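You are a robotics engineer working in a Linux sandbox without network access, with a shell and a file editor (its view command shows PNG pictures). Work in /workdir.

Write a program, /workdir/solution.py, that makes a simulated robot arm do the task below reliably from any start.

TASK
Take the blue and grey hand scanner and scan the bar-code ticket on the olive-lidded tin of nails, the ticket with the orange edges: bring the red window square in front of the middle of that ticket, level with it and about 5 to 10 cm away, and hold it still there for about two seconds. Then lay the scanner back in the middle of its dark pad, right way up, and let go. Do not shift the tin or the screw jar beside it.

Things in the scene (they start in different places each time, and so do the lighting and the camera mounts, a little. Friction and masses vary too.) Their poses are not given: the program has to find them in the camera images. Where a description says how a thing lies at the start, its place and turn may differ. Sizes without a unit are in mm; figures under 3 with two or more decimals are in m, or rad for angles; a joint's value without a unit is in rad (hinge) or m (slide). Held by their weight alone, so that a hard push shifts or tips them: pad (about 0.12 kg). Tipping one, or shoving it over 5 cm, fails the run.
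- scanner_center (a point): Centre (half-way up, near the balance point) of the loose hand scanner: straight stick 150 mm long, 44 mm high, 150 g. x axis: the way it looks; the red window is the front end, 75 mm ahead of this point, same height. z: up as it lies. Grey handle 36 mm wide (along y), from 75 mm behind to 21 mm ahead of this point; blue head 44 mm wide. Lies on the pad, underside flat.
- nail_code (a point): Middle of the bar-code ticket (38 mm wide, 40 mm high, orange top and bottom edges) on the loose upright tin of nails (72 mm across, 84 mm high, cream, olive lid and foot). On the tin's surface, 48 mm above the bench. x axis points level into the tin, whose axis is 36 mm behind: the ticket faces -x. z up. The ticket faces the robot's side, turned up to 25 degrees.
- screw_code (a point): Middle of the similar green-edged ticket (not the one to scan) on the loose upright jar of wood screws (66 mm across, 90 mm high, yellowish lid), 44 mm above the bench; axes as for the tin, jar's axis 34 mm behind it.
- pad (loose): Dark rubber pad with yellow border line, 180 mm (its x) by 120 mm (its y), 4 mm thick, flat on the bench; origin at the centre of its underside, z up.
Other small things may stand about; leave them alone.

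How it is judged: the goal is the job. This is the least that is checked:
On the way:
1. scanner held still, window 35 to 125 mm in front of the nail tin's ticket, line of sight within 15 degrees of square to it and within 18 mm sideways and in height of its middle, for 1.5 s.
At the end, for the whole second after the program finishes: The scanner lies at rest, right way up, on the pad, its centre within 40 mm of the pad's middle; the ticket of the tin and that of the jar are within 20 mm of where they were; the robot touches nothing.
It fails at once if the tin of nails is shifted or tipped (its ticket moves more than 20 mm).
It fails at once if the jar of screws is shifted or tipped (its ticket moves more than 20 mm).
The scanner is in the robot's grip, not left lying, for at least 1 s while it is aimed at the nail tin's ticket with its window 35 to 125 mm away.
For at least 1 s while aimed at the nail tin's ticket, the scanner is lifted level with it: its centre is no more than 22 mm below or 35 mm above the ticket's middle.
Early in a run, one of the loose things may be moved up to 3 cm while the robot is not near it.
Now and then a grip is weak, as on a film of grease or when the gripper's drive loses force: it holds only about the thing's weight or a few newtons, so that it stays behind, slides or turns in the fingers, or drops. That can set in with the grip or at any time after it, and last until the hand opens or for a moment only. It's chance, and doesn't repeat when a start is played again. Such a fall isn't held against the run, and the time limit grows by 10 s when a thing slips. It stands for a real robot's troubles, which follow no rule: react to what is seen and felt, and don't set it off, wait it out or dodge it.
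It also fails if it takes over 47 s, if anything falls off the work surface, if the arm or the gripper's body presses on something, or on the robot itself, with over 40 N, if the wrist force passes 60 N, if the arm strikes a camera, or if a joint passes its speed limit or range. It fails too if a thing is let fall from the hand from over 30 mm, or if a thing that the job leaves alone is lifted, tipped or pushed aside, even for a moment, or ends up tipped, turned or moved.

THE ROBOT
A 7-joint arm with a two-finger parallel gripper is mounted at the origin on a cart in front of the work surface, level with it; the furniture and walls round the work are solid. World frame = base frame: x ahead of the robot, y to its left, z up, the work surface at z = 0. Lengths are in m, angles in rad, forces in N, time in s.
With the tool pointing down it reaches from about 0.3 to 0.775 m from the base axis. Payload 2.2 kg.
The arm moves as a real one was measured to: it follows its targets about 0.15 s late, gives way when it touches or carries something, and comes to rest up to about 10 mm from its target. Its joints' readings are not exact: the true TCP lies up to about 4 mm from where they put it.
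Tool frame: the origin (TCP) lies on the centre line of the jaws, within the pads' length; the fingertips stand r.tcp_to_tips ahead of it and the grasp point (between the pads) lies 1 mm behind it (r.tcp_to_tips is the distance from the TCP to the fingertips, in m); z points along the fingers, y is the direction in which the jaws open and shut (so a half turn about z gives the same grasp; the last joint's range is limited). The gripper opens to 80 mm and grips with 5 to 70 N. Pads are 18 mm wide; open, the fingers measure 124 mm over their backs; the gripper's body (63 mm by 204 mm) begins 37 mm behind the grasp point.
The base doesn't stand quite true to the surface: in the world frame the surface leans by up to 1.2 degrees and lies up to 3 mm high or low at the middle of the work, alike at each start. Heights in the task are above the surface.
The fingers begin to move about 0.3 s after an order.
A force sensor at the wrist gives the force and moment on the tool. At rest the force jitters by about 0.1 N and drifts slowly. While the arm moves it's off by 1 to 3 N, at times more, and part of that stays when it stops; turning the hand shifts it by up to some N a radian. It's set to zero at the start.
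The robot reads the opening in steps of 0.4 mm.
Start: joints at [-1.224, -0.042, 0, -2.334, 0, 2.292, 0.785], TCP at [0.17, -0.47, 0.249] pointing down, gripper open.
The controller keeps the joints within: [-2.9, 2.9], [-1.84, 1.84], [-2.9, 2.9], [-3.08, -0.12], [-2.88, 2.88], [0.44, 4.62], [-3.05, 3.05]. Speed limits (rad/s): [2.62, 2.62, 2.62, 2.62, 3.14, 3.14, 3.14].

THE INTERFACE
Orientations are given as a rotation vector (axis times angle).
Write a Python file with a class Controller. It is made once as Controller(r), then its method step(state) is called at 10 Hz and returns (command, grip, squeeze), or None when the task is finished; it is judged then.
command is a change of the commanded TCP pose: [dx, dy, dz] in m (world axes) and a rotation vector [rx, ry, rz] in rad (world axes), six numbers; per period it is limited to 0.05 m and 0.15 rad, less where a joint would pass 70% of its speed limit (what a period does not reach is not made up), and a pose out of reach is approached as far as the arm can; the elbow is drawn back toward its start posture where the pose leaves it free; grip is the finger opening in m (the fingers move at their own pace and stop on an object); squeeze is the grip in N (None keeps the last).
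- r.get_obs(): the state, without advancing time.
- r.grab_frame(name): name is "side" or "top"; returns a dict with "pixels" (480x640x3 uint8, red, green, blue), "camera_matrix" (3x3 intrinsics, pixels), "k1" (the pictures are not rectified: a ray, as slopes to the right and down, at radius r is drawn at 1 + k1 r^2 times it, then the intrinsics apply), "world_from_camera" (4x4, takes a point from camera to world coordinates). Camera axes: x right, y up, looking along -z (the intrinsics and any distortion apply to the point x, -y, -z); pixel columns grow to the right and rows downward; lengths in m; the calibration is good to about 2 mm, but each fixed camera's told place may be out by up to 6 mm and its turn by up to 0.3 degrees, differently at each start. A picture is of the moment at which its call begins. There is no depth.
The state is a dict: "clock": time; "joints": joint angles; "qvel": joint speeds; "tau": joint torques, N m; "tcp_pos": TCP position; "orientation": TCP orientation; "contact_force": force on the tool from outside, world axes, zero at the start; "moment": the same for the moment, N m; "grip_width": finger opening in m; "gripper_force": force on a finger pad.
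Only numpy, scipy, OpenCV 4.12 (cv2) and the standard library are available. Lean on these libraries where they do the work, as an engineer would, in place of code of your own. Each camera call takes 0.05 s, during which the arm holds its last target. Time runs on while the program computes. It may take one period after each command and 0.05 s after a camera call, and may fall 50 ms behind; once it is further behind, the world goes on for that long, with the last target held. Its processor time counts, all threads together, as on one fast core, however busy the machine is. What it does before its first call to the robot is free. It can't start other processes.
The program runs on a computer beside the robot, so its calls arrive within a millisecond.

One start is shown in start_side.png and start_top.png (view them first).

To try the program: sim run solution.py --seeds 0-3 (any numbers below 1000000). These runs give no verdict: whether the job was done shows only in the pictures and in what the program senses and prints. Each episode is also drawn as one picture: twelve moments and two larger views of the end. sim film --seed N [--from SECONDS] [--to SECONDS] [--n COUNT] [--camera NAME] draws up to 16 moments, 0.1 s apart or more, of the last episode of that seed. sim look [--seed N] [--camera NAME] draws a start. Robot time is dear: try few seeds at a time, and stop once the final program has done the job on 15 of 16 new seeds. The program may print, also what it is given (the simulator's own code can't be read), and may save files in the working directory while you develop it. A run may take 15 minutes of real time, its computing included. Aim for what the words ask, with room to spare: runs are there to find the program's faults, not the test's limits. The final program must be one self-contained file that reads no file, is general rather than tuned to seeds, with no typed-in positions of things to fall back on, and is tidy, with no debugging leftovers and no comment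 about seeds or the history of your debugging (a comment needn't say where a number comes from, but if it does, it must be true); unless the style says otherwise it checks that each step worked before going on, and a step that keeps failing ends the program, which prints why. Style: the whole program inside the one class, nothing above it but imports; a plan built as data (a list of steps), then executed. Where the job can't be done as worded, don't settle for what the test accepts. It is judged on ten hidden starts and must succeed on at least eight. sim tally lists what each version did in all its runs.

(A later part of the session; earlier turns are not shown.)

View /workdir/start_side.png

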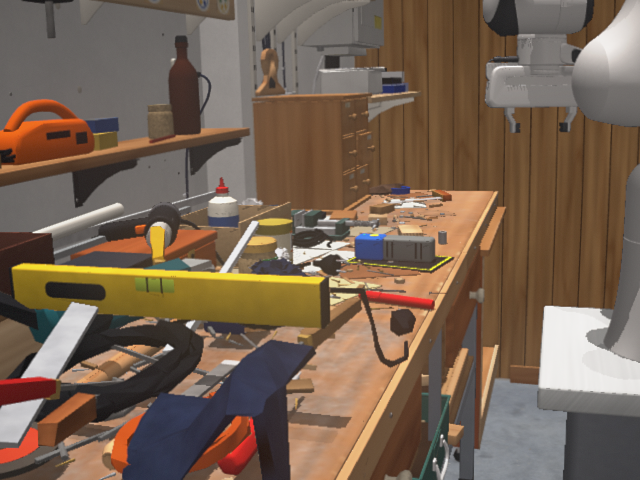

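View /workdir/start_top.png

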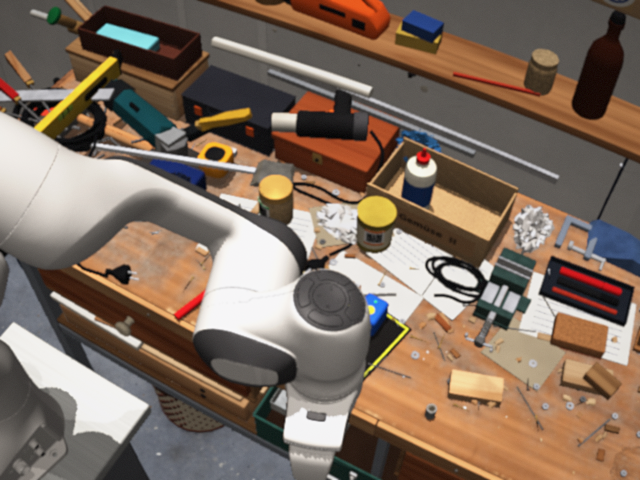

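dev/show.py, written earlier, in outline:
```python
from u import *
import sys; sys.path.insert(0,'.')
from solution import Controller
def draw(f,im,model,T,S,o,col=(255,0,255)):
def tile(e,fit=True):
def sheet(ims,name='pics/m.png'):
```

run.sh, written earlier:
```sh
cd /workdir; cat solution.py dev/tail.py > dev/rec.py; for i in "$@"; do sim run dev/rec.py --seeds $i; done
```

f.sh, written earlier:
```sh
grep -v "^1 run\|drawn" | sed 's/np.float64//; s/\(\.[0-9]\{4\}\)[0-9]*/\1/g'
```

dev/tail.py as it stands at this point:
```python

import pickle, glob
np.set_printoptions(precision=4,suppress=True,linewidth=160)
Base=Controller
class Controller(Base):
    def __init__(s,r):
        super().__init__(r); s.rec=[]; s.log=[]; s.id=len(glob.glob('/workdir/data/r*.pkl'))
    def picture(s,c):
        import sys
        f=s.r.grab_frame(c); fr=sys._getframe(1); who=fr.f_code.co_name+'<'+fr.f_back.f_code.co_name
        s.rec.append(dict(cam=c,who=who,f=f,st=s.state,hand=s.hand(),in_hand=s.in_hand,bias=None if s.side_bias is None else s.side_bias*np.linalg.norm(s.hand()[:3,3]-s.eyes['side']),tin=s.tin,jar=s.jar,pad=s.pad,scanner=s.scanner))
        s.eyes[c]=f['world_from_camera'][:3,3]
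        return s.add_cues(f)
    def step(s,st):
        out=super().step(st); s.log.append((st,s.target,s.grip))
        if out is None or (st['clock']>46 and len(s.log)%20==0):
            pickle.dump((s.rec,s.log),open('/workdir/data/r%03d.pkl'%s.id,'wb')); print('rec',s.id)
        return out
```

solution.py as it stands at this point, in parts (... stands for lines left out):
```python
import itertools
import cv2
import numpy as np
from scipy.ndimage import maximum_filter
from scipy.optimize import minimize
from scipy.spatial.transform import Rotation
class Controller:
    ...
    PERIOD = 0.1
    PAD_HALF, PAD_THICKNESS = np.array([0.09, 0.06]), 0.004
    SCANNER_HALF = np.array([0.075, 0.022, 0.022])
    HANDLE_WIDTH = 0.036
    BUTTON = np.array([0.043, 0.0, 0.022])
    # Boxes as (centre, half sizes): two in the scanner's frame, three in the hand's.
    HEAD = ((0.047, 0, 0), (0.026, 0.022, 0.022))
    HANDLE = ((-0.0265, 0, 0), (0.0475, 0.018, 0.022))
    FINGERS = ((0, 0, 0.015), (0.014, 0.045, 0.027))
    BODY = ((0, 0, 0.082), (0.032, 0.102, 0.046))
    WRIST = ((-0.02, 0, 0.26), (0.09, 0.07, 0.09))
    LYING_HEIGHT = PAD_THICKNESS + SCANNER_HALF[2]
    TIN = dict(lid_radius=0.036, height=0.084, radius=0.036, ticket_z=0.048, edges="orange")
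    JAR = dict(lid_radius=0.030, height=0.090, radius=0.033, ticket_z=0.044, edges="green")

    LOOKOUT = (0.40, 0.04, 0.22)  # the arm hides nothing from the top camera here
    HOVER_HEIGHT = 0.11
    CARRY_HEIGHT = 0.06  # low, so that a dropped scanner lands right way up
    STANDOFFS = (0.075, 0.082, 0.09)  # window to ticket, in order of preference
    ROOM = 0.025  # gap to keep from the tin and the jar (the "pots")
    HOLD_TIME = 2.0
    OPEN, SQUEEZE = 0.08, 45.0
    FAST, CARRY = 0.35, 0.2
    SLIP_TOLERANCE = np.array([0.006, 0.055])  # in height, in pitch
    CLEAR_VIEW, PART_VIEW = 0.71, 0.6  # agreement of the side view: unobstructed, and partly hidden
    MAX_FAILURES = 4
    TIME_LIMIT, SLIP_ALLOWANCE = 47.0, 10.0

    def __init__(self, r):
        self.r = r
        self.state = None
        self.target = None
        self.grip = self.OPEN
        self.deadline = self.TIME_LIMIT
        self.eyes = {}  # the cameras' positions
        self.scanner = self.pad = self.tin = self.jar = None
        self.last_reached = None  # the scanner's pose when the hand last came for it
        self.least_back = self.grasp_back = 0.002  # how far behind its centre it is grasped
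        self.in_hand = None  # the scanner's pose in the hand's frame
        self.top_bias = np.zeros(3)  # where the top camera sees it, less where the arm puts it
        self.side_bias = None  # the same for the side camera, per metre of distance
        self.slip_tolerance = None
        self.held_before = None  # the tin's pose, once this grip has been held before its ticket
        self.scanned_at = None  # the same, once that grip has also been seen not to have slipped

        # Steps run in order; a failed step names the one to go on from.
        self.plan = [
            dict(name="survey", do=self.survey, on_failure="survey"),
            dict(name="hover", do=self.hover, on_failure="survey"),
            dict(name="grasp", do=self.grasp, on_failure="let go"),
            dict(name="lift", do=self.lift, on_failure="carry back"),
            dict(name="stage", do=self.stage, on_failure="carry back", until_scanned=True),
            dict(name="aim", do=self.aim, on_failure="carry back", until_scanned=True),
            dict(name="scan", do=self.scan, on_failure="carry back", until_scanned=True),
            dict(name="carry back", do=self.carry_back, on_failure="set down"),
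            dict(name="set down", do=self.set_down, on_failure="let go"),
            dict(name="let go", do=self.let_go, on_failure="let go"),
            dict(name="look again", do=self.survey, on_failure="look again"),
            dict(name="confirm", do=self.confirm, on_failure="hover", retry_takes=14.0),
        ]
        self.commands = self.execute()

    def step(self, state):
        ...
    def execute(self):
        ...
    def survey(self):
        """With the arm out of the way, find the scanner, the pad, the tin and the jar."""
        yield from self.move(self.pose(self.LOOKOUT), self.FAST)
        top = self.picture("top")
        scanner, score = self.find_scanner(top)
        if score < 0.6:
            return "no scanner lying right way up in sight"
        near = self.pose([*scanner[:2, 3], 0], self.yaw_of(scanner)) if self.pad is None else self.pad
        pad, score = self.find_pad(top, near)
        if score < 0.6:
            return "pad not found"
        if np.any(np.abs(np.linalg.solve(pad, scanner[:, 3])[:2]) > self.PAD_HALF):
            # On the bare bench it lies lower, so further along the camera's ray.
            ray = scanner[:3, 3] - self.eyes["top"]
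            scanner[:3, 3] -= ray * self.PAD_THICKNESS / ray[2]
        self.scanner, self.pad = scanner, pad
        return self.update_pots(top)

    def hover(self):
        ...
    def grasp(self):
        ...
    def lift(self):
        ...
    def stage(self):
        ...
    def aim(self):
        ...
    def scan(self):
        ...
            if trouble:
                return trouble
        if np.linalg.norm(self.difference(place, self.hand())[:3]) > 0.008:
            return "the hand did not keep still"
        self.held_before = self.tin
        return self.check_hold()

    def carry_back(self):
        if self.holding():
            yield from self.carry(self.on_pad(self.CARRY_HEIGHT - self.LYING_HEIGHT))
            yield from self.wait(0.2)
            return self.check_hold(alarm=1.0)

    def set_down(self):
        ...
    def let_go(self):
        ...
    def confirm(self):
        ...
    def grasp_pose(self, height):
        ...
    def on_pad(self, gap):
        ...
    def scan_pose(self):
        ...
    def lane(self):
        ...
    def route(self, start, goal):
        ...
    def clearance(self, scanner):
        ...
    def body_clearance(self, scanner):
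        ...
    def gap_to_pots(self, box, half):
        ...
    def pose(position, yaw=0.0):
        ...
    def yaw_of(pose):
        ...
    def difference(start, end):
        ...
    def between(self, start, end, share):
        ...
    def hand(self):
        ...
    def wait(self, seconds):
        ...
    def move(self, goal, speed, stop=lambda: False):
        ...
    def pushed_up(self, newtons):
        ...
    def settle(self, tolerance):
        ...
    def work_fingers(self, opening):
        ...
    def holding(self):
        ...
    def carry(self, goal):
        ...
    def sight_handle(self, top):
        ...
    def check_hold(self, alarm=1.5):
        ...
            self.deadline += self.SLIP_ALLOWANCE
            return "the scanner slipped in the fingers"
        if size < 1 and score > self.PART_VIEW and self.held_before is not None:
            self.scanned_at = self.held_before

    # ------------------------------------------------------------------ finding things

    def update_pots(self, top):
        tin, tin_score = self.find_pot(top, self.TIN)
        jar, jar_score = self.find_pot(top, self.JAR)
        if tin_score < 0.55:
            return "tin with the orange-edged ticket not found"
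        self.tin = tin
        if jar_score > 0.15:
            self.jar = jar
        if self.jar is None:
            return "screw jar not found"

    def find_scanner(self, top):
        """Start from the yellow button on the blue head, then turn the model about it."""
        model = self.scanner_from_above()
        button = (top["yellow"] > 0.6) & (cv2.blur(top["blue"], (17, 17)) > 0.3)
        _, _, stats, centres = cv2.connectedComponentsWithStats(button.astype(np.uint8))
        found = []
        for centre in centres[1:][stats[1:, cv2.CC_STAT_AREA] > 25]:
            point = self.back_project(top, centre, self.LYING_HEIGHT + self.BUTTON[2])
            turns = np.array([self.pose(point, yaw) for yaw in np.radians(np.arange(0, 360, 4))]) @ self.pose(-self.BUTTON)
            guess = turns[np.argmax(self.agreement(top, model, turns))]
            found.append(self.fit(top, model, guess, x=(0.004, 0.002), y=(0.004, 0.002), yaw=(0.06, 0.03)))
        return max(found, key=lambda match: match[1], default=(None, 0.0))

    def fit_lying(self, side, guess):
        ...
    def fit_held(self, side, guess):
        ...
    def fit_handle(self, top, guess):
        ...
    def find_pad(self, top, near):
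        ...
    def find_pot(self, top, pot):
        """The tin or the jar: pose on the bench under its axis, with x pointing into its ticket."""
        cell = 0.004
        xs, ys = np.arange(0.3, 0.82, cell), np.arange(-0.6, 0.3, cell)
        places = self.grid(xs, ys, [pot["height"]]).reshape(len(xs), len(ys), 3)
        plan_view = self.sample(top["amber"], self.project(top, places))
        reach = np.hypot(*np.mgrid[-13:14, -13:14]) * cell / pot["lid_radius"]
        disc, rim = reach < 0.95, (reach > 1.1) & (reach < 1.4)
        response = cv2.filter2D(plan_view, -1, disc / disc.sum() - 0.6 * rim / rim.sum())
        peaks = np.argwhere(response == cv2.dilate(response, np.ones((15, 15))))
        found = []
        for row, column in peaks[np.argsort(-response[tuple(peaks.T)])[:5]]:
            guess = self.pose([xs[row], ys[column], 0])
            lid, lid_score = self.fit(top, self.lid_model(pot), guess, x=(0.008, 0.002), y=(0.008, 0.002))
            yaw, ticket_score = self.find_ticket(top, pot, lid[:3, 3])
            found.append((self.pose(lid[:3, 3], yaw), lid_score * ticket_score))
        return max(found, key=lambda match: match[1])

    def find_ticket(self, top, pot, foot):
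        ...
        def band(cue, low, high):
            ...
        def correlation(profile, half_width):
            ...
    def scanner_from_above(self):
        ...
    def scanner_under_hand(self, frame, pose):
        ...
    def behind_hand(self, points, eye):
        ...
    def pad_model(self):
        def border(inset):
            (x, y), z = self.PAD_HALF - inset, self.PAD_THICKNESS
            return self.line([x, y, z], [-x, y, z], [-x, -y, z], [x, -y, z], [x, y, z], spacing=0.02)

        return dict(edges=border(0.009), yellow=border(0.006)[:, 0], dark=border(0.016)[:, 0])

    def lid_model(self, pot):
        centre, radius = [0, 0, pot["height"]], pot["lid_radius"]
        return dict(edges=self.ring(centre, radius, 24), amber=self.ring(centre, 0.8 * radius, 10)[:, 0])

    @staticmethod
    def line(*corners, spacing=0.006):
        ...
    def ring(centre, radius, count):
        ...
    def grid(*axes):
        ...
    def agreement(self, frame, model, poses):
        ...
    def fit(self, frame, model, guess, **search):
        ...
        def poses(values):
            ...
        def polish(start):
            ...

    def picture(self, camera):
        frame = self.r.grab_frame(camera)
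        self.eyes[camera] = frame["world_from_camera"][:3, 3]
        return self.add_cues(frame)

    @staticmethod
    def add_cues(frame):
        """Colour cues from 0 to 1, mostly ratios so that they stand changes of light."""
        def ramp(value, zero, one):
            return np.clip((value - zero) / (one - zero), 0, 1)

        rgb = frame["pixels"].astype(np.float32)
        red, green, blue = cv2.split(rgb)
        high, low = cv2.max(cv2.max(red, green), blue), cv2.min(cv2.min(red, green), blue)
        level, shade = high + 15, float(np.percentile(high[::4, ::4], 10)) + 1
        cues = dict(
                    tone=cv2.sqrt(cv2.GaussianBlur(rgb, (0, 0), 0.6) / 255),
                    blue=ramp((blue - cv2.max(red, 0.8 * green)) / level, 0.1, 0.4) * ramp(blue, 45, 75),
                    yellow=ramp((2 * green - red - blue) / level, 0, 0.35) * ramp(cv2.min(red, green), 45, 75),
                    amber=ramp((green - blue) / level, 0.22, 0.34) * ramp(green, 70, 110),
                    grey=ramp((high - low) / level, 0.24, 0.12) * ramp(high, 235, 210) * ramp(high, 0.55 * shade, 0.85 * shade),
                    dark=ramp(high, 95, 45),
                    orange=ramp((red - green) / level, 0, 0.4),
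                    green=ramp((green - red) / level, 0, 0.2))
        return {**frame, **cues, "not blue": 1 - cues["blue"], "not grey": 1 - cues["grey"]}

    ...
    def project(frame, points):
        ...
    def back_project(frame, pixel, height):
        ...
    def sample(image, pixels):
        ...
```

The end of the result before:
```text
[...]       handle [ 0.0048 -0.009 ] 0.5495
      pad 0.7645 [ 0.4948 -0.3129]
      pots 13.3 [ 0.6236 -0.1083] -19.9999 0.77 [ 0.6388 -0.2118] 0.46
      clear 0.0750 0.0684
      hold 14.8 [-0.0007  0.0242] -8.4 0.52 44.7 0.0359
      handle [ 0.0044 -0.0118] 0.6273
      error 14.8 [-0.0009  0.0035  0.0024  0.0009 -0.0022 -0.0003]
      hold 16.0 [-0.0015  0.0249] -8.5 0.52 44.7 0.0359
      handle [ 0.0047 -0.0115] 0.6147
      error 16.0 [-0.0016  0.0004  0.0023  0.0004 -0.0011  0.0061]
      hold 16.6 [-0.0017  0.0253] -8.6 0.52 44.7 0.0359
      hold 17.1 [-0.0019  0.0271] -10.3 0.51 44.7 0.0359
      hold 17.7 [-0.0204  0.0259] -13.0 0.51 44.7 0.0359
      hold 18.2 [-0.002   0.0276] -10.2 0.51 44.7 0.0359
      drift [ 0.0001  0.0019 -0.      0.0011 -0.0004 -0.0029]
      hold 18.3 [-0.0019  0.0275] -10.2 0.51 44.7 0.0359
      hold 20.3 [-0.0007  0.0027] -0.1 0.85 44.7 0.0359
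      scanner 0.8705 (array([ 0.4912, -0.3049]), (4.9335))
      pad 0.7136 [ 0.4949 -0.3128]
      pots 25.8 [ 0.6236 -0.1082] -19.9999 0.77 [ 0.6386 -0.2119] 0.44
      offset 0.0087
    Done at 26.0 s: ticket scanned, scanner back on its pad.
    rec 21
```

```bash
cd /workdir; bash dev/run.sh 103 | bash dev/f.sh | head -12; cat > dev/t8.py <<'E'
from show import *
ims=[]
for i in map(int,sys.argv[1:]):
    rec,log=load(i)
    for e in [e for e in rec if e['who'].startswith('hover') and e['cam']=='side'][:2]:
        f=v.add_cues(e['f']); T=e['scanner']; s,sc=v.fit_lying(f,T); print(i,s[:3,3]-T[:3,3],sc)
        o=v.project(f,s[None,:3,3])[0].astype(int)-[60,45]; S=4; M=np.float32([[S,0,(.5-o[0])*S-.5],[0,S,(.5-o[1])*S-.5]])
        im=cv2.warpAffine(f['pixels'],M,(480,360),flags=cv2.INTER_CUBIC); draw(f,im,v.scanner_under_hand(f,T),s,S,o); ims.append(im)
        ims.append((255*cv2.warpAffine(np.dstack([f['grey'],f['grey'],f['blue']]),M,(480,360))).astype(np.uint8))
sheet(ims)
E
python3 dev/t8.py 21 22 18 12
```

View /workdir/pics/m.png

```text
seed 103: ran (26.44 s, 1.49 s of it while the program computed)
  peaks (forces smoothed over 0.04 s; joint_speed as a share of its limit): {'wrist_N': 7.26, 'joint_speed': 0.34}
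  printed:
      scanner 0.9395 (array([ 0.4276, -0.4415]), (-8.1939))
      pad 0.8722 [ 0.4163 -0.4365]
      pots 1.8 [ 0.601  -0.3754] 16.5 0.84 [ 0.5897 -0.1407] 0.76
      hover [-0.0001  0.      0.0083  0.      0.      0.    ] 0.7494 0.002 0.0962
    4.4 s, hover: the scanner is not where it was seen
      scanner 0.9394 (array([ 0.4275, -0.4414]), (-8.3542))
      pad 0.8717 [ 0.4161 -0.4366]
      pots 6.2 [ 0.6009 -0.3753] 17.0 0.84 [ 0.5897 -0.1407] 0.76
      hover [-0.0001  0.      0.0082  0.      0.      0.    ] 0.7470 0.002 0.0960
21 [ 0.0125  0.0037 -0.0147] 0.7278028130531311
21 [ 0.0127  0.0037 -0.0069] 0.7677608728408813
22 [-0.0004  0.0001 -0.0062] 0.6481856107711792
22 [-0.0004  0.0001  0.0021] 0.7494907379150391
18 [-0.0051 -0.0021 -0.0094] 0.7166575193405151
18 [-0.0048 -0.002  -0.0097] 0.8040623664855957
12 [-0.0125  0.0012 -0.0048] 0.6395989656448364
12 [ 0.0052 -0.0005 -0.0022] 0.6474958658218384
```

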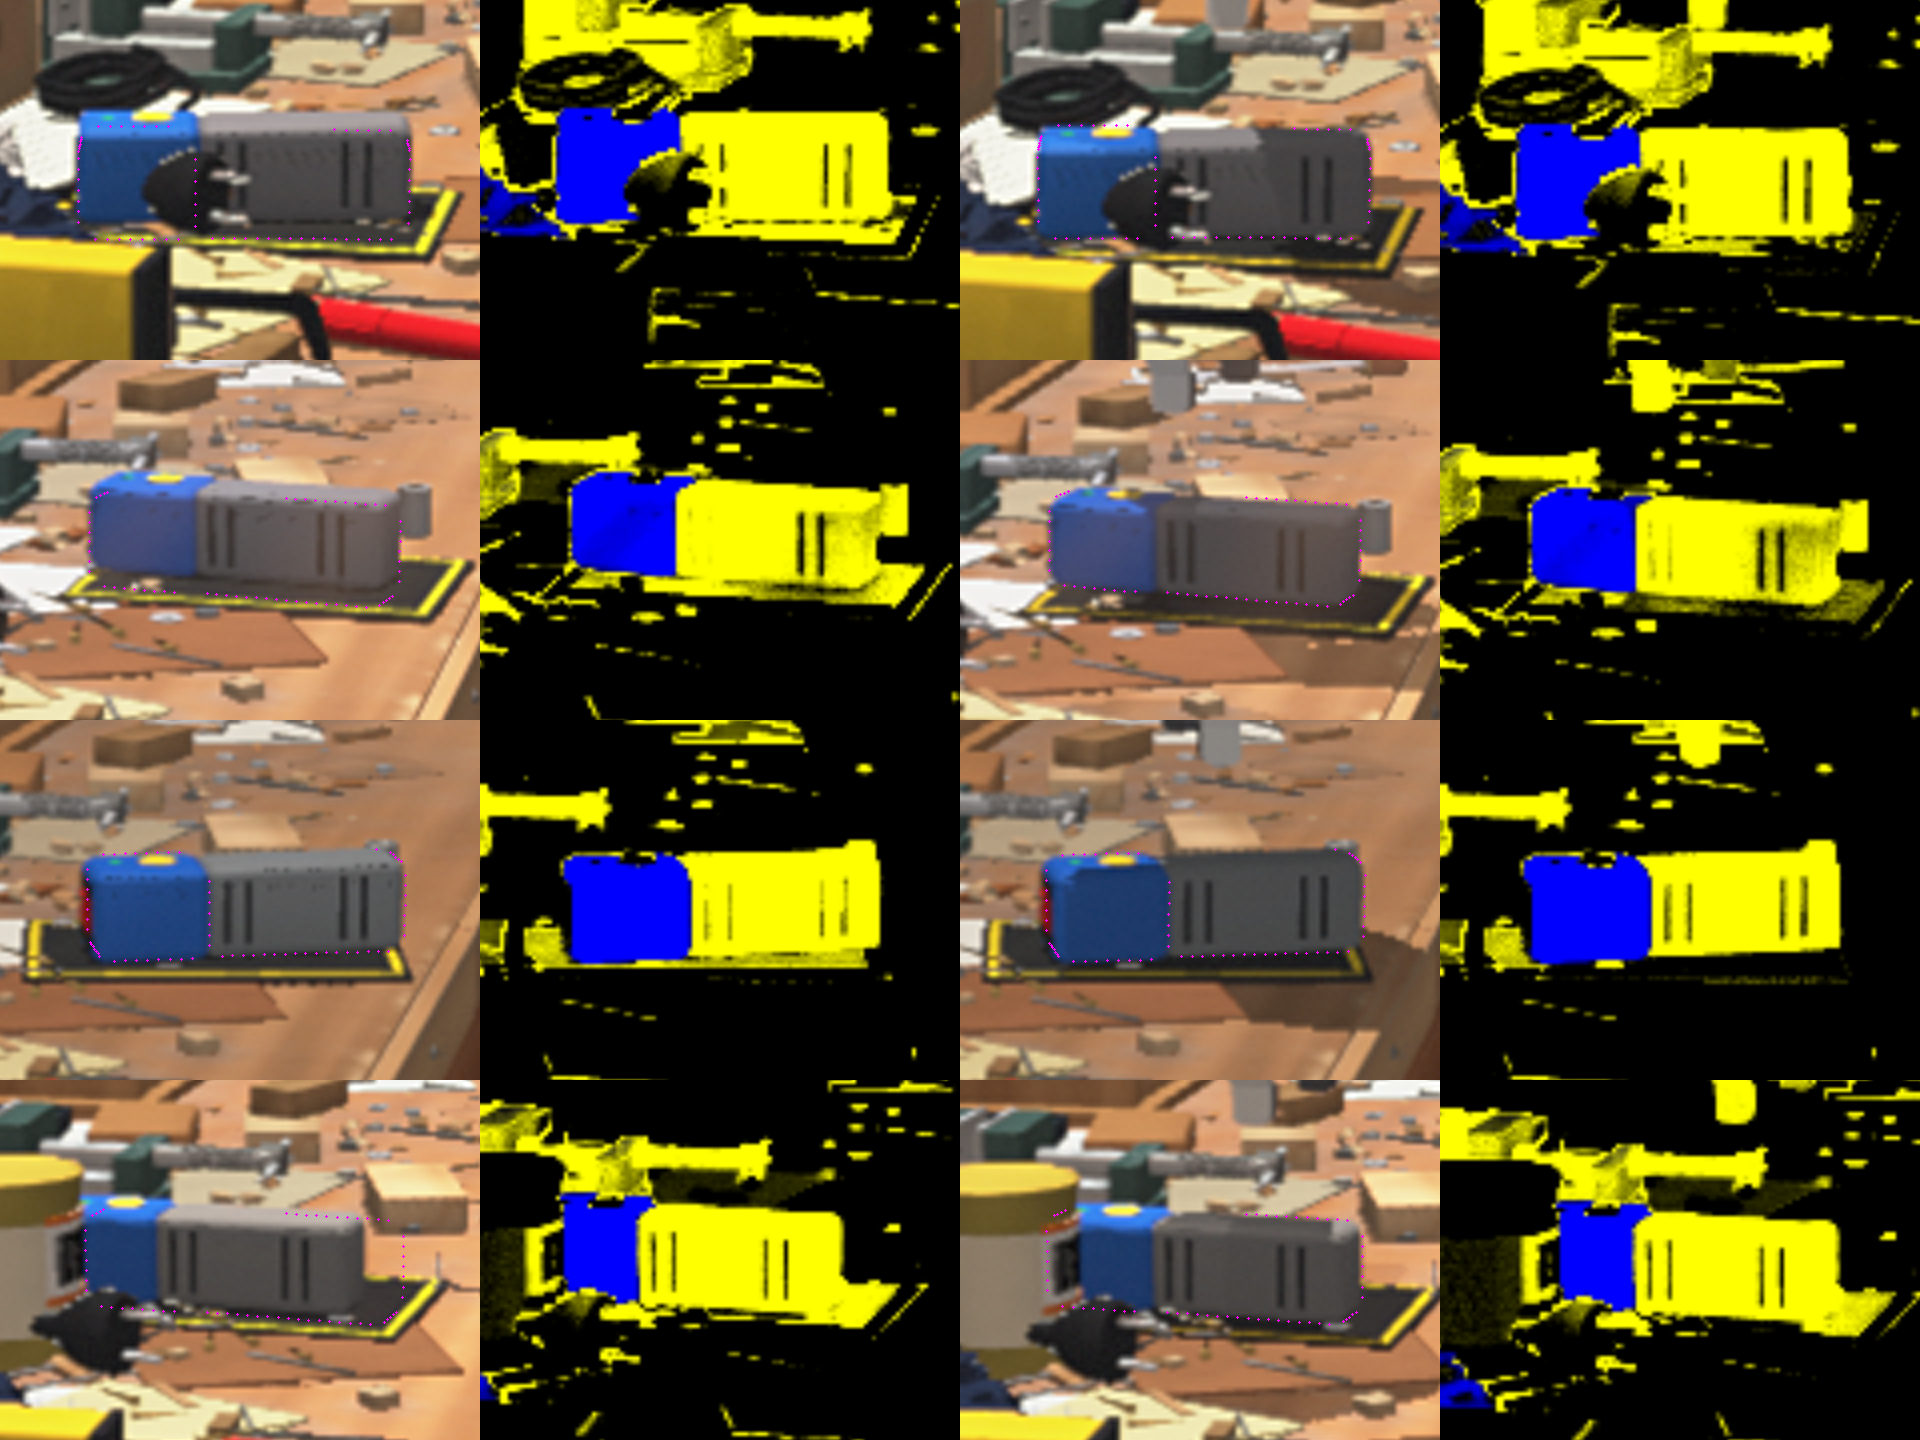

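```bash
cd /workdir; cat > dev/t9.py <<'E'
import sys,pickle,numpy as np
lo,hi=sys.argv[1:3]
src=open('solution.py').read().replace("0.55 * shade, 0.85 * shade",f"{lo} * shade, {hi} * shade"); exec(src); v=Controller(None)
H=[];L=[];S=[];G=[];O=[]
for i in [1,3,4,5,6,8,10,11,12,13,14,15,16,17,18,19,20,21,22]:
    rec,log=pickle.load(open('data/r%03d.pkl'%i,'rb')); prev=None; last=None
    for e in rec:
        w=e['who']
        if e['cam']!='side' or (w==last and w.endswith('scan')): continue
        last=w; f=v.add_cues(e['f'])
        if w.startswith('hover'):
            v.grasp_back=.036 if i==12 else .002; s,sc=v.fit_lying(f,e['scanner'])
            if prev is None: prev=s
            else: H.append((round(1e3*np.linalg.norm((s-prev)[:3,3]),1),i)); prev=None
        elif w.startswith('grasp'):
            inh=e['in_hand']; T=e['hand']@inh; v.grasp_back=inh[0,3]; s,sc=v.fit_lying(f,T); eye=f['world_from_camera'][:3,3]; b=(s-T)[:3,3]/np.linalg.norm(T[:3,3]-eye); G.append(round(sc,2))
        else:
            T=e['hand']@inh; T[:3,3]+=b*np.linalg.norm(T[:3,3]-eye); s,sc=v.fit_held(f,T); d=np.linalg.solve(T,s)
            r=(i,round(e['st']['clock']),round(d[2,3]*1e3),round(np.degrees(d[0,2])),round(float(sc),2))
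            if abs(d[2,3])>.004 or abs(d[0,2])>.05: O.append(r)
            if w.endswith(('lift','carry_back')): S.append(sc)
np.set_printoptions(precision=2,linewidth=200,legacy='1.25')
print(lo,hi,'\nhover',sorted(H)[-6:],'\ngrasp',np.sort(G),'\nclear',np.sort(S)[:12],'\nodd',O)
E
(for p in "0.55 0.85" "0.75 1.05" "0.85 1.1" "0.9 1.25"; do OMP_NUM_THREADS=1 python3 dev/t9.py $p > "data/t9_$p.txt" & done; wait); cat data/t9_*
```

```text
0.55 0.85 
hover [(1.0, 13), (7.8, 21), (7.8, 21), (8.2, 22), (8.3, 22), (17.6, 12)] 
grasp [0.53 0.64 0.66 0.67 0.73 0.73 0.74 0.74 0.75 0.75 0.75 0.78 0.79 0.79 0.79 0.8  0.8  0.81 0.82 0.83 0.84 0.85 0.85 0.88] 
clear [0.74 0.76 0.77 0.77 0.78 0.78 0.78 0.79 0.79 0.79 0.79 0.79] 
odd [(6, 8, -11, 1, 0.81), (6, 8, -11, 2, 0.79), (6, 10, -12, 2, 0.78), (6, 24, 17, 5, 0.59), (6, 25, 17, 5, 0.59), (12, 15, -8, 11, 0.87), (12, 16, -9, 10, 0.81), (12, 17, -9, 11, 0.8), (12, 18, -7, 10, 0.71), (13, 16, -1, 3, 0.75), (15, 13, 7, -3, 0.71), (15, 14, 7, -3, 0.69), (15, 15, 7, -3, 0.69), (18, 17, 17, 5, 0.59), (18, 17, 17, 5, 0.59), (18, 34, 23, 5, 0.56), (18, 34, 23, 6, 0.56), (20, 8, -11, 1, 0.77), (20, 9, -12, 1, 0.79), (20, 25, 7, -3, 0.71), (20, 26, 7, -4, 0.69), (20, 27, 7, -4, 0.69), (21, 13, -2, 7, 0.53), (21, 15, 24, -8, 0.52), (21, 16, 25, -8, 0.52), (21, 17, 25, -9, 0.52)]
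0.75 1.05 
hover [(0.9, 13), (1.2, 22), (1.2, 22), (1.4, 12), (1.6, 21), (1.7, 21)] 
grasp [0.52 0.64 0.68 0.68 0.75 0.75 0.75 0.75 0.76 0.77 0.77 0.77 0.79 0.79 0.8  0.8  0.8  0.81 0.81 0.82 0.84 0.85 0.85 0.88] 
clear [0.73 0.76 0.77 0.77 0.77 0.77 0.79 0.79 0.79 0.79 0.79 0.79] 
odd [(6, 8, -11, 1, 0.81), (6, 8, -12, 2, 0.79), (6, 10, -12, 2, 0.78), (6, 24, 17, 5, 0.59), (6, 25, 17, 5, 0.59), (12, 15, -8, 11, 0.86), (12, 16, -9, 10, 0.8), (12, 17, -9, 11, 0.78), (12, 18, -7, 10, 0.7), (15, 13, 7, -3, 0.72), (15, 14, 7, -3, 0.7), (15, 15, 7, -3, 0.7), (18, 17, 16, 5, 0.59), (18, 17, 16, 5, 0.59), (18, 34, 23, 5, 0.56), (18, 34, 23, 5, 0.56), (20, 8, -11, 1, 0.77), (20, 9, -12, 1, 0.79), (20, 25, 7, -3, 0.71), (20, 26, 7, -4, 0.69), (20, 27, 7, -4, 0.69), (21, 13, -2, 7, 0.5), (21, 15, 24, -8, 0.51), (21, 16, 27, -10, 0.51), (21, 17, 27, -10, 0.51)]
0.85 1.1 
hover [(0.4, 18), (0.9, 13), (1.1, 22), (1.1, 22), (1.4, 12), (1.5, 21)] 
grasp [0.52 0.63 0.68 0.69 0.75 0.75 0.75 0.75 0.76 0.76 0.76 0.77 0.78 0.78 0.79 0.8  0.8  0.8  0.81 0.81 0.83 0.84 0.85 0.88] 
clear [0.72 0.76 0.76 0.76 0.77 0.77 0.77 0.78 0.78 0.78 0.79 0.79] 
odd [(6, 8, -12, 1, 0.8), (6, 8, -12, 2, 0.78), (6, 10, -13, 2, 0.77), (6, 24, 17, 5, 0.59), (6, 25, 17, 5, 0.59), (12, 15, -9, 11, 0.84), (12, 16, -9, 11, 0.78), (12, 17, -9, 11, 0.76), (12, 18, -8, 10, 0.69), (15, 13, 7, -3, 0.72), (15, 14, 7, -3, 0.7), (15, 15, 7, -4, 0.7), (18, 17, 16, 5, 0.58), (18, 17, 16, 5, 0.58), (18, 31, -24, -3, 0.72), (18, 32, -21, -1, 0.62), (18, 34, 0, 6, 0.56), (18, 34, 0, 6, 0.56), (18, 38, -26, 0, 0.81), (20, 8, -11, 1, 0.77), (20, 9, -12, 1, 0.79), (20, 25, 6, -3, 0.71), (20, 26, 7, -4, 0.7), (20, 27, 6, -3, 0.7), (21, 13, -2, 8, 0.49), (21, 15, 24, -9, 0.5), (21, 16, 27, -10, 0.5), (21, 17, 27, -10, 0.5)]
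0.9 1.25 
hover [(0.8, 18), (0.9, 22), (1.0, 18), (1.0, 22), (1.1, 21), (17.6, 12)] 
grasp [0.5  0.6  0.65 0.69 0.71 0.72 0.72 0.73 0.74 0.74 0.74 0.75 0.76 0.76 0.76 0.77 0.78 0.78 0.79 0.79 0.81 0.81 0.81 0.83] 
clear [0.66 0.73 0.73 0.74 0.74 0.75 0.75 0.76 0.76 0.76 0.76 0.77] 
odd [(6, 8, -13, -1, 0.75), (6, 8, -12, 2, 0.74), (6, 10, -13, 2, 0.73), (6, 24, 17, 5, 0.58), (6, 25, 17, 5, 0.58), (12, 15, -8, 10, 0.81), (12, 16, -8, 11, 0.75), (12, 17, -8, 11, 0.73), (12, 18, -7, 10, 0.66), (13, 8, -1, 3, 0.77), (13, 12, -1, 3, 0.72), (15, 13, 7, -3, 0.71), (15, 14, 7, -3, 0.69), (15, 15, 7, -3, 0.69), (18, 17, 16, 5, 0.57), (18, 17, 17, 5, 0.58), (18, 31, -24, -3, 0.66), (18, 32, -21, -2, 0.57), (18, 34, 0, 6, 0.56), (18, 34, 0, 6, 0.56), (18, 38, -26, 0, 0.77), (20, 8, -11, 1, 0.76), (20, 9, -12, 1, 0.78), (20, 25, 6, -3, 0.7), (20, 26, 6, -3, 0.68), (20, 27, 6, -4, 0.68), (21, 13, 17, -12, 0.48), (21, 15, 24, -9, 0.5), (21, 16, 27, -10, 0.5), (21, 17, 25, -9, 0.49)]
```

```bash
cd /workdir; python3 - <<'E'
s=open('dev/debug_solution.py').read()
def rep(a,b):
    global s
    assert s.count(a)==1,a
    s=s.replace(a,b)
rep("ramp(high, 0.55 * shade, 0.85 * shade)","ramp(high / shade, grey_floor, grey_floor + 0.3)")
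rep("def add_cues(frame):","def add_cues(frame, grey_floor):")
rep("self.add_cues(frame)","self.add_cues(frame, self.GREY_FLOOR[camera])")
rep("    MAX_FAILURES = 4\n","    GREY_FLOOR = dict(top=0.55, side=0.75)  # pad and handle part at this share of the picture's shade\n    MAX_FAILURES = 4\n")
rep("retry_takes=14.0","retry_takes=18.0")
rep('''        if score < 0.6:
            return "pad not found"''','''        if score < 0.5:
            return "pad not found"''')
open('dev/debug_solution.py','w').write(s)
open('solution.py','w').write(''.join(l for l in s.splitlines(True) if not l.rstrip().endswith('#D')))
E
sed -i 's/s.add_cues(f)/s.add_cues(f,s.GREY_FLOOR[c])/' dev/tail.py; sed -i "s/v.add_cues(e\['f'\])/v.add_cues(e['f'],v.GREY_FLOOR[e['cam']])/" dev/show.py
sim run solution.py --seeds 200-207 | grep -v drawn
```

```text
seed 200: ran (23.98 s, 1.18 s of it while the program computed)
  peaks (forces smoothed over 0.04 s; joint_speed as a share of its limit): {'wrist_N': 8.15, 'joint_speed': 0.34}
  printed:
    Done at 22.7 s: ticket scanned, scanner back on its pad.
seed 201: ran (26.52 s, 1.23 s of it while the program computed)
  peaks (forces smoothed over 0.04 s; joint_speed as a share of its limit): {'wrist_N': 8.0, 'joint_speed': 0.39}
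  printed:
    Done at 25.2 s: ticket scanned, scanner back on its pad.
seed 202: ran (22.64 s, 1.34 s of it while the program computed)
  peaks (forces smoothed over 0.04 s; joint_speed as a share of its limit): {'wrist_N': 8.37, 'joint_speed': 0.34}
  printed:
    Done at 21.3 s: ticket scanned, scanner back on its pad.
seed 203: ran (24.68 s, 1.18 s of it while the program computed)
  peaks (forces smoothed over 0.04 s; joint_speed as a share of its limit): {'wrist_N': 9.1, 'joint_speed': 0.41}
  printed:
    Done at 23.4 s: ticket scanned, scanner back on its pad.
seed 204: ran (23.69 s, 1.09 s of it while the program computed)
  peaks (forces smoothed over 0.04 s; joint_speed as a share of its limit): {'wrist_N': 7.71, 'joint_speed': 0.34}
  printed:
    Done at 22.4 s: ticket scanned, scanner back on its pad.
seed 205: ran (33.4 s, 1.2 s of it while the program computed)
  peaks (forces smoothed over 0.04 s; joint_speed as a share of its limit): {'wrist_N': 8.45, 'joint_speed': 0.34}
  printed:
    9.6 s, stage: tin with the orange-edged ticket not found
    16.6 s, look again: tin with the orange-edged ticket not found
    17.3 s, confirm: the ticket is still to be scanned
    24.9 s, stage: tin with the orange-edged ticket not found
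    32.1 s, confirm: the ticket is still to be scanned
    Giving up: no time for another try (the ticket is still to be scanned).
seed 206: ran (22.73 s, 1.33 s of it while the program computed)
  peaks (forces smoothed over 0.04 s; joint_speed as a share of its limit): {'wrist_N': 8.94, 'joint_speed': 0.36}
  printed:
    Done at 21.4 s: ticket scanned, scanner back on its pad.
seed 207: ran (24.52 s, 1.32 s of it while the program computed)
  peaks (forces smoothed over 0.04 s; joint_speed as a share of its limit): {'wrist_N': 6.55, 'joint_speed': 0.36}
  printed:
    Done at 23.2 s: ticket scanned, scanner back on its pad.
8 run
```

```bash
cd /workdir; bash dev/run.sh 205 | bash dev/f.sh | grep "pots\|s,\|rec"; cat > dev/t10.py <<'E'
from show import *
ims=[]
for i in map(int,sys.argv[1:]):
  rec,log=load(i)
  for e in [e for e in rec if e['cam']=='top' and e['who'].startswith(('survey','stage'))][:2]:
    f=v.add_cues(e['f'],.55); v.eyes['top']=f['world_from_camera'][:3,3]
    tin,sc=v.find_pot(f,v.TIN); m=v.lid_model(v.TIN); print(i,tin[:2,3],sc,v.agreement(f,m,v.pose(tin[:3,3])[None]),v.find_ticket(f,v.TIN,tin[:3,3]))
    o=v.project(f,(tin@[0,0,.05,1])[None,:3])[0].astype(int)-[48,36]; S=5;M=np.float32([[S,0,(.5-o[0])*S-.5],[0,S,(.5-o[1])*S-.5]])
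    im=cv2.warpAffine(f['pixels'],M,(480,360),flags=cv2.INTER_CUBIC); draw(f,im,m,tin,S,o); ims.append(im)
    ims.append((255*cv2.warpAffine(np.dstack([f['orange'],f['amber'],0*f['blue']]),M,(480,360))).astype(np.uint8))
sheet(ims)
E
python3 dev/t10.py 23 21
```

View /workdir/pics/m.png

```text
seed 205: ran (33.86 s, 1.46 s of it while the program computed)
      pots 1.8 [ 0.6331 -0.2142] -15.5 0.74 [ 0.6234 -0.3205] 0.59
      pots 9.6 [ 0.6338 -0.2138] -14.7499 0.48 [ 0.6233 -0.3206] 0.6
    9.6 s, stage: tin with the orange-edged ticket not found
      pots 16.6 [ 0.6332 -0.2137] -14.7499 0.54 [ 0.6233 -0.3206] 0.6
    16.6 s, look again: tin with the orange-edged ticket not found
      pots 17.1 [ 0.6337 -0.2144] -16.7500 0.57 [ 0.6231 -0.3205] 0.6
    17.4 s, confirm: the ticket is still to be scanned
      pots 25.1 [ 0.6328 -0.2132] -12.25 0.5 [ 0.6232 -0.3206] 0.6
    25.1 s, stage: tin with the orange-edged ticket not found
      pots 32.3 [ 0.6333 -0.2146] -16.5 0.57 [ 0.6235 -0.3205] 0.6
    32.6 s, confirm: the ticket is still to be scanned
    rec 23
23 [ 0.6331 -0.2142] 0.7439980620389979 [0.7827] (np.float64(-0.27052603405912107), np.float64(0.9505933939860868))
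23 [ 0.6338 -0.2138] 0.48166270348358914 [0.5012] (np.float64(-0.25743606466916363), np.float64(0.9610358374448766))
21 [ 0.6236 -0.1082] 0.7693150661939598 [0.8001] (np.float64(-0.3490658503988659), np.float64(0.9615762590514738))
21 [ 0.6236 -0.1083] 0.7726893028930436 [0.8003] (np.float64(-0.3534291735288517), np.float64(0.9655091276540374))
```

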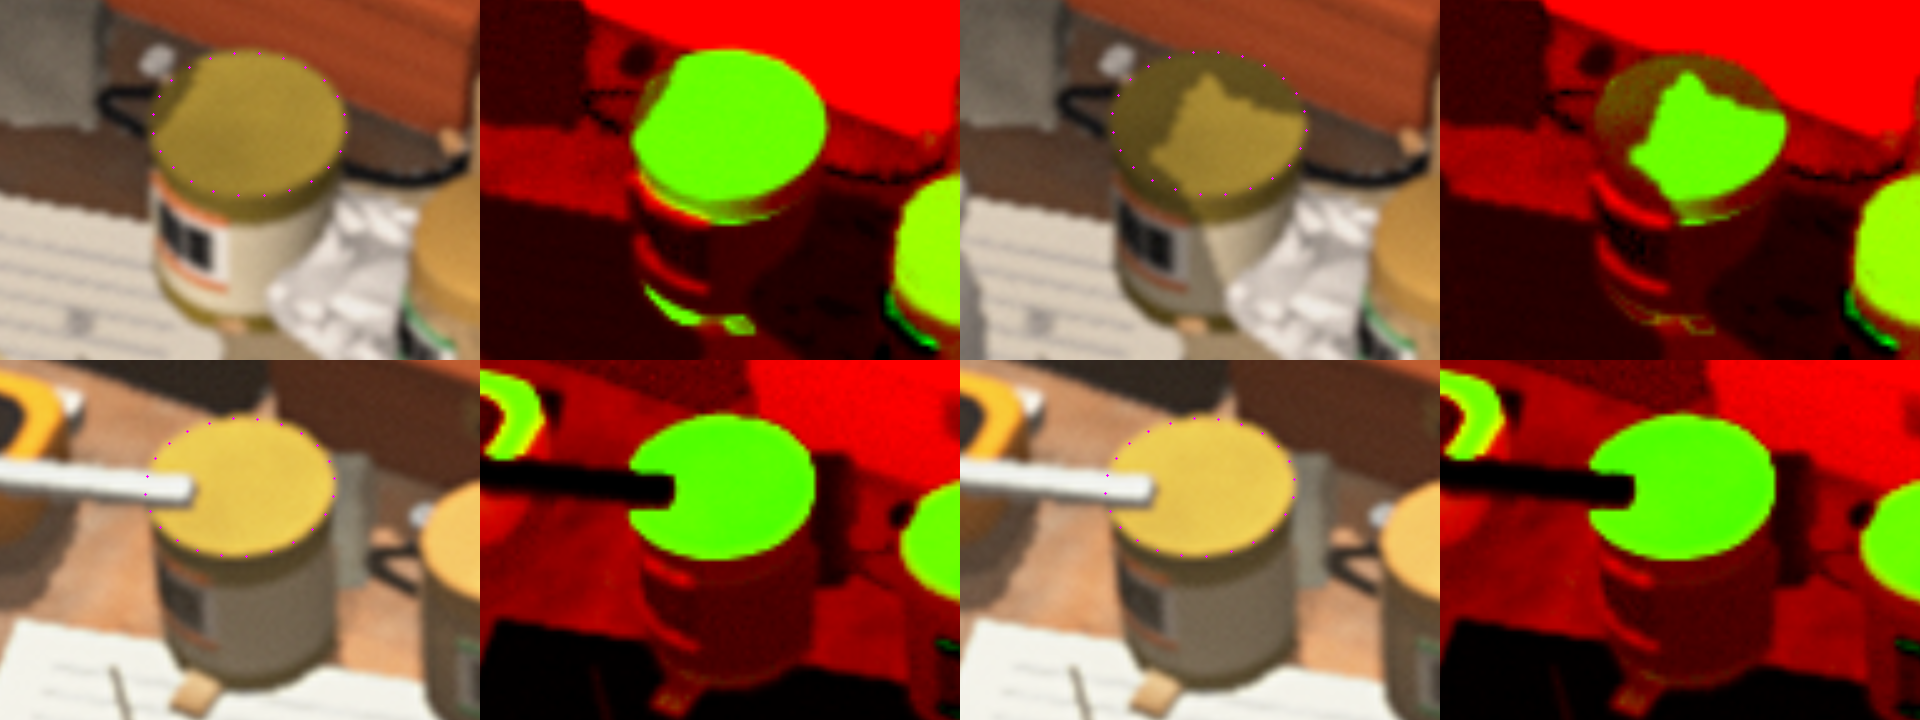

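```bash
cd /workdir; cp solution.py dev/prev.py; python3 - <<'E'
s=open('dev/debug_solution.py').read()
def rep(a,b):
    global s
    assert s.count(a)==1,a
    s=s.replace(a,b)
rep("ramp(green, 70, 110)","ramp(green, 25, 110)")
rep('''        centre, radius = [0, 0, pot["height"]], pot["lid_radius"]
        return dict(edges=self.ring(centre, radius, 24), amber=self.ring(centre, 0.8 * radius, 10)[:, 0])
''','''        """The lid's top, and the near part of its lower edge, which shows in shadow too."""
        centre, radius = np.array([0, 0, pot["height"]]), pot["lid_radius"]
        lower = self.ring(centre - [0, 0, pot["lid_depth"]], radius, 24)
        lower = lower[lower.mean(axis=1)[:, :2] @ view[:2] < -0.3 * radius * np.linalg.norm(view[:2])]
        return dict(edges=np.concatenate([self.ring(centre, radius, 24), lower]),
                    amber=self.ring(centre, 0.8 * radius, 10)[:, 0])
''')
rep("def lid_model(self, pot)","def lid_model(self, pot, view)")
rep('''            lid, lid_score = self.fit(top, self.lid_model(pot), guess, x=(0.008, 0.002), y=(0.008, 0.002))
''','''            model = self.lid_model(pot, guess[:3, 3] - self.eyes["top"])
            lid, lid_score = self.fit(top, model, guess, x=(0.014, 0.002), y=(0.014, 0.002))
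''')
rep("lid_radius=0.036,","lid_radius=0.036, lid_depth=0.016,")
rep("lid_radius=0.030,","lid_radius=0.030, lid_depth=0.014,")
a=s.index("        if tin_score < 0.55"); b=s.index("    def find_scanner")
s=s[:a]+'''        moved = self.tin is None or np.linalg.norm(tin[:2, 3] - self.tin[:2, 3]) > 0.004
        if tin_score > (0.4 if moved else self.tin_score):
            self.tin, self.tin_score = tin, tin_score
        if jar_score > 0.15:
            self.jar = jar
        if self.tin is None:
            return "tin with the orange-edged ticket not found"
        if self.jar is None:
            return "screw jar not found"

'''+s[b:]
rep('''    def update_pots(self, top):
''','''    def update_pots(self, top):
        """A pot that the arm hides or shades keeps its earlier, better sighting."""
''')
rep("        self.last_reached = None","        self.tin_score = 0.0\n        self.last_reached = None")
open('dev/debug_solution.py','w').write(s)
open('solution.py','w').write(''.join(l for l in s.splitlines(True) if not l.rstrip().endswith('#D')))
E
cat > dev/t11.py <<'E'
from show import *
import prev,time
p=prev.Controller(None)
def d(v,r): return '%6.1f %6.1f %5.1f (%.2f)'%(*(r[0][:2,3]*1e3),np.degrees(v.yaw_of(r[0])),r[1])
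for i in [1,3,4,5,6,8,10,11,12,13,14,15,16,17,21,22,23]:
  rec,log=load(i)
  E=[e for e in rec if e['cam']=='top' and e['who'].startswith(('survey','stage'))]
  for e in E[:1] if i<23 else E:
    v.eyes['top']=p.eyes['top']=e['f']['world_from_camera'][:3,3]; f=v.add_cues(e['f'],.55); g=p.add_cues(e['f'],.55)
    t=time.time(); T=v.find_pot(f,v.TIN); J=v.find_pot(f,v.JAR); t=time.time()-t
    px=e['f']['pixels'].astype(float)
    for P,pot in((T[0],v.TIN),(J[0],v.JAR)):
        m=np.zeros((480,640),np.uint8); cv2.fillConvexPoly(m,v.project(f,v.ring(P[:3,3]+[0,0,pot['height']],pot['lid_radius'],24)[:,0]).round().astype(np.int32),1); px[m>0]*=.42
    h=v.add_cues(dict(e['f'],pixels=px.astype(np.uint8)),.55)
    px=e['f']['pixels'].copy(); c=v.project(f,(T[0]@[0,0,.05,1])[None,:3])[0].astype(int); px[c[1]-32:c[1]+32,c[0]-25:c[0]+25]=120
    print(i,'old',d(v,p.find_pot(g,p.TIN)),'new',d(v,T),'shade',d(v,v.find_pot(h,v.TIN)),'hid %.2f'%v.find_pot(v.add_cues(dict(e['f'],pixels=px),.55),v.TIN)[1],'| jar',d(v,p.find_pot(g,p.JAR)),d(v,J),d(v,v.find_pot(h,v.JAR)),'%.2f'%t)
E
python3 dev/t11.py
```

```text
1 old  619.0 -340.5  19.8 (0.87) new  619.0 -340.3  20.0 (0.85) shade  618.9 -339.3  21.8 (0.54) hid 0.33 | jar  642.8 -102.9   5.8 (0.85)  643.2 -103.2   5.0 (0.77)  642.8 -103.9   4.0 (0.45) 0.12
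3 old  669.7 -175.2 -17.2 (0.89) new  670.2 -175.4 -18.0 (0.87) shade  671.5 -173.5 -16.0 (0.51) hid 0.32 | jar  639.1 -286.4 -34.8 (0.40)  638.2 -286.0 -32.7 (0.28)  638.0 -285.7  -8.8 (0.19) 0.12
4 old  617.4 -288.8   4.0 (0.84) new  617.7 -288.7   4.0 (0.83) shade  618.7 -288.1   4.2 (0.60) hid 0.27 | jar  635.3 -173.0 -32.2 (0.83)  634.7 -172.6 -31.0 (0.74)  634.7 -171.6 -28.8 (0.47) 0.13
5 old  603.1 -150.4 -15.7 (0.80) new  603.7 -150.9 -18.5 (0.81) shade  605.1 -150.4 -19.2 (0.66) hid 0.33 | jar  624.1 -289.1 -14.7 (0.46)  624.2 -289.3 -15.7 (0.43)  624.4 -289.1 -15.7 (0.33) 0.14
6 old  666.7 -145.8 -22.0 (0.89) new  667.1 -145.8 -22.8 (0.87) shade  667.8 -145.8 -23.5 (0.53) hid 0.24 | jar  614.2 -278.8  12.2 (0.70)  614.0 -278.7  12.5 (0.65)  614.7 -278.4  12.2 (0.48) 0.12
8 old  638.5 -121.2  -5.0 (0.86) new  638.2 -121.3  -5.0 (0.82) shade  638.5 -121.4  -5.3 (0.49) hid 0.25 | jar  610.8 -278.2 -19.0 (0.68)  610.7 -277.9 -17.2 (0.61)  610.8 -277.4 -16.2 (0.41) 0.09
10 old  644.2 -157.5  13.7 (0.89) new  644.7 -157.3  13.5 (0.87) shade  641.8 -158.3  14.5 (0.62) hid 0.32 | jar  626.8 -355.5 -14.5 (0.82)  626.7 -354.7 -12.8 (0.73)  626.5 -354.0 -10.8 (0.54) 0.11
11 old  641.9 -257.9  12.2 (0.82) new  642.0 -257.9  12.0 (0.81) shade  640.1 -258.3  12.8 (0.58) hid 0.30 | jar  668.2 -134.0   6.0 (0.85)  667.9 -134.4   5.3 (0.76)  671.0 -132.5   5.8 (0.49) 0.13
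12 old  564.0 -303.1 -10.0 (0.85) new  563.1 -302.8  -8.8 (0.83) shade  565.3 -301.7  -8.3 (0.72) hid 0.30 | jar  625.4 -105.8 -11.7 (0.74)  626.8 -105.8 -12.8 (0.69)  626.4 -105.7 -12.2 (0.59) 0.15
13 old  573.9 -348.9 -12.0 (0.85) new  574.6 -348.8 -12.2 (0.83) shade  575.5 -348.4 -12.0 (0.65) hid 0.32 | jar  642.1  -90.6  19.0 (0.80)  643.5  -90.3  18.2 (0.73)  642.7  -88.4  21.8 (0.56) 0.11
14 old  631.1 -147.8 -16.2 (0.82) new  631.2 -147.9 -16.5 (0.82) shade  631.2 -148.2 -17.2 (0.58) hid 0.27 | jar  603.2 -362.3   1.8 (0.69)  603.3 -363.0   0.0 (0.65)  603.4 -363.3  -0.2 (0.46) 0.14
15 old  610.7 -165.9 -21.2 (0.82) new  610.9 -166.0 -22.0 (0.81) shade  611.3 -165.8 -22.0 (0.55) hid 0.17 | jar  589.9 -270.8  -3.5 (0.75)  589.8 -270.9  -3.5 (0.69)  589.5 -270.4  -2.5 (0.43) 0.13
16 old  628.3 -318.1 -13.7 (0.90) new  629.0 -318.1 -14.2 (0.87) shade  625.8 -318.1 -11.7 (0.61) hid 0.29 | jar  618.7 -158.1 -32.7 (0.77)  618.4 -157.5 -31.2 (0.66)  618.8 -156.5 -29.5 (0.46) 0.13
17 old  632.4 -261.1 -10.0 (0.80) new  633.1 -261.2 -11.0 (0.79) shade  633.3 -261.6 -11.7 (0.59) hid 0.28 | jar  619.9 -118.1  -8.3 (0.76)  620.1 -118.1  -8.3 (0.70)  620.3 -118.0  -8.8 (0.51) 0.14
21 old  623.6 -108.2 -20.0 (0.77) new  623.9 -108.6 -21.0 (0.75) shade  623.1 -109.3 -21.2 (0.54) hid 0.26 | jar  638.6 -211.9  28.0 (0.46)  638.8 -212.3  27.0 (0.41)  641.9 -212.7  24.0 (0.26) 0.12
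22 old  601.0 -375.4  16.5 (0.84) new  601.2 -375.2  16.8 (0.84) shade  597.9 -375.5  18.2 (0.64) hid 0.28 | jar  589.7 -140.7   0.2 (0.76)  589.2 -139.8   2.2 (0.66)  589.1 -139.3   3.7 (0.52) 0.12
23 old  633.1 -214.2 -15.5 (0.74) new  633.5 -214.2 -15.7 (0.77) shade  633.8 -214.8 -17.0 (0.45) hid 0.25 | jar  623.4 -320.5 -35.8 (0.59)  623.3 -320.6 -36.3 (0.57)  623.1 -320.7 -36.3 (0.36) 0.15
23 old  633.8 -213.8 -14.7 (0.48) new  633.5 -213.8 -14.5 (0.62) shade  633.8 -214.4 -15.7 (0.39) hid 0.24 | jar  623.3 -320.6 -36.3 (0.60)  623.1 -320.5 -35.8 (0.57)  622.8 -320.8 -36.3 (0.35) 0.15
23 old  633.2 -213.7 -14.7 (0.54) new  633.1 -213.8 -15.0 (0.66) shade  633.4 -214.5 -16.2 (0.40) hid 0.26 | jar  623.3 -320.6 -36.5 (0.60)  623.0 -320.4 -35.5 (0.58)  623.0 -320.6 -35.8 (0.36) 0.15
23 old  633.7 -214.4 -16.8 (0.57) new  633.6 -214.0 -16.0 (0.67) shade  633.8 -214.8 -17.8 (0.42) hid 0.26 | jar  623.1 -320.5 -35.8 (0.60)  623.0 -320.4 -35.5 (0.58)  623.0 -320.6 -35.8 (0.36) 0.13
23 old  632.8 -213.2 -12.2 (0.50) new  633.2 -213.7 -14.2 (0.63) shade  633.4 -214.4 -15.5 (0.38) hid 0.25 | jar  623.2 -320.6 -36.3 (0.60)  623.2 -320.6 -36.3 (0.57)  622.8 -320.9 -36.5 (0.36) 0.12
23 old  633.3 -214.6 -16.5 (0.57) new  633.4 -214.1 -15.7 (0.67) shade  633.5 -214.7 -16.8 (0.42) hid 0.26 | jar  623.5 -320.5 -36.3 (0.60)  623.3 -320.6 -36.3 (0.57)  623.1 -320.8 -36.5 (0.36) 0.12
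```

```bash
cd /workdir; sed -i 's/jar_score > 0.15/jar_score > 0.1/' solution.py dev/debug_solution.py; cat > dev/t12.py <<'E'
from show import *
for i in (3,4,12,13,16,17):
    rec,log=load(i); e=[e for e in rec if e['who'].startswith('grasp') and e['cam']=='side'][0]; f=v.add_cues(e['f'],.75); eye=f['world_from_camera'][:3,3]
    T=e['hand']@e['in_hand']; v.grasp_back=e['in_hand'][0,3]; b=(v.fit_lying(f,T)[0]-T)[:3,3]; g=v.pose(e['tin'][:3,3]+b*.9)
    m=v.lid_model(v.TIN,g[:3,3]-eye); m['amber']=m['amber'][:0].reshape(0,3); m.pop('amber'); m['not blue']=np.zeros((1,3))
    m['edges']=np.concatenate([m['edges']]+[v.line([s*.034,s*.011,.045],[s*.034,s*.011,.083],spacing=.004) for s in(-1,1)])
    p,sc=v.fit(f,m,g,x=(.005,.001),z=(.006,.001)); v.eyes['top']=eye
    y,s=v.find_ticket(f,v.TIN,p[:3,3]); print(i,'top %.1f side %.1f'%(np.degrees(v.yaw_of(e['tin'])),np.degrees(y)),round(s,2))
E
python3 dev/t12.py; sim run solution.py --seeds 205 | grep -v drawn; sim run solution.py --seeds 300-307 | grep -v drawn
```

```text
3 top -17.2 side -15.8 0.94
4 top 4.0 side -6.2 0.89
12 top -10.0 side -9.8 0.98
13 top -12.0 side -12.0 0.99
16 top -13.7 side -9.2 0.9
17 top -10.0 side 0.2 0.81
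seed 205: ran (34.02 s, 1.62 s of it while the program computed)
  peaks (forces smoothed over 0.04 s; joint_speed as a share of its limit): {'wrist_N': 9.1, 'joint_speed': 0.34}
  printed:
    7.6 s, lift: the scanner slipped in the fingers
    13.7 s, confirm: the ticket is still to be scanned
    Done at 32.7 s: ticket scanned, scanner back on its pad.
1 run
seed 300: ran (22.43 s, 1.23 s of it while the program computed)
  peaks (forces smoothed over 0.04 s; joint_speed as a share of its limit): {'wrist_N': 7.99, 'joint_speed': 0.36}
  printed:
    Done at 21.1 s: ticket scanned, scanner back on its pad.
seed 301: ran (23.71 s, 1.31 s of it while the program computed)
  peaks (forces smoothed over 0.04 s; joint_speed as a share of its limit): {'wrist_N': 7.84, 'joint_speed': 0.38}
  printed:
    Done at 22.4 s: ticket scanned, scanner back on its pad.
seed 302: ran (23.66 s, 1.46 s of it while the program computed)
  peaks (forces smoothed over 0.04 s; joint_speed as a share of its limit): {'wrist_N': 8.2, 'joint_speed': 0.36}
  printed:
    Done at 22.4 s: ticket scanned, scanner back on its pad.
seed 303: ran (23.3 s, 1.3 s of it while the program computed)
  peaks (forces smoothed over 0.04 s; joint_speed as a share of its limit): {'wrist_N': 9.1, 'joint_speed': 0.36}
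  printed:
    Done at 22.0 s: ticket scanned, scanner back on its pad.
seed 304: ran (22.89 s, 1.29 s of it while the program computed)
  peaks (forces smoothed over 0.04 s; joint_speed as a share of its limit): {'wrist_N': 7.92, 'joint_speed': 0.34}
  printed:
    Done at 21.6 s: ticket scanned, scanner back on its pad.
seed 305: ran (21.84 s, 1.24 s of it while the program computed)
  peaks (forces smoothed over 0.04 s; joint_speed as a share of its limit): {'wrist_N': 3.32, 'joint_speed': 0.34}
  printed:
    Done at 20.5 s: ticket scanned, scanner back on its pad.
seed 306: ran (23.52 s, 1.32 s of it while the program computed)
  peaks (forces smoothed over 0.04 s; joint_speed as a share of its limit): {'wrist_N': 7.25, 'joint_speed': 0.34}
  printed:
    Done at 22.2 s: ticket scanned, scanner back on its pad.
seed 307: ran (24.44 s, 1.34 s of it while the program computed)
  peaks (forces smoothed over 0.04 s; joint_speed as a share of its limit): {'wrist_N': 7.13, 'joint_speed': 0.35}
  printed:
    Done at 23.1 s: ticket scanned, scanner back on its pad.
8 run
```

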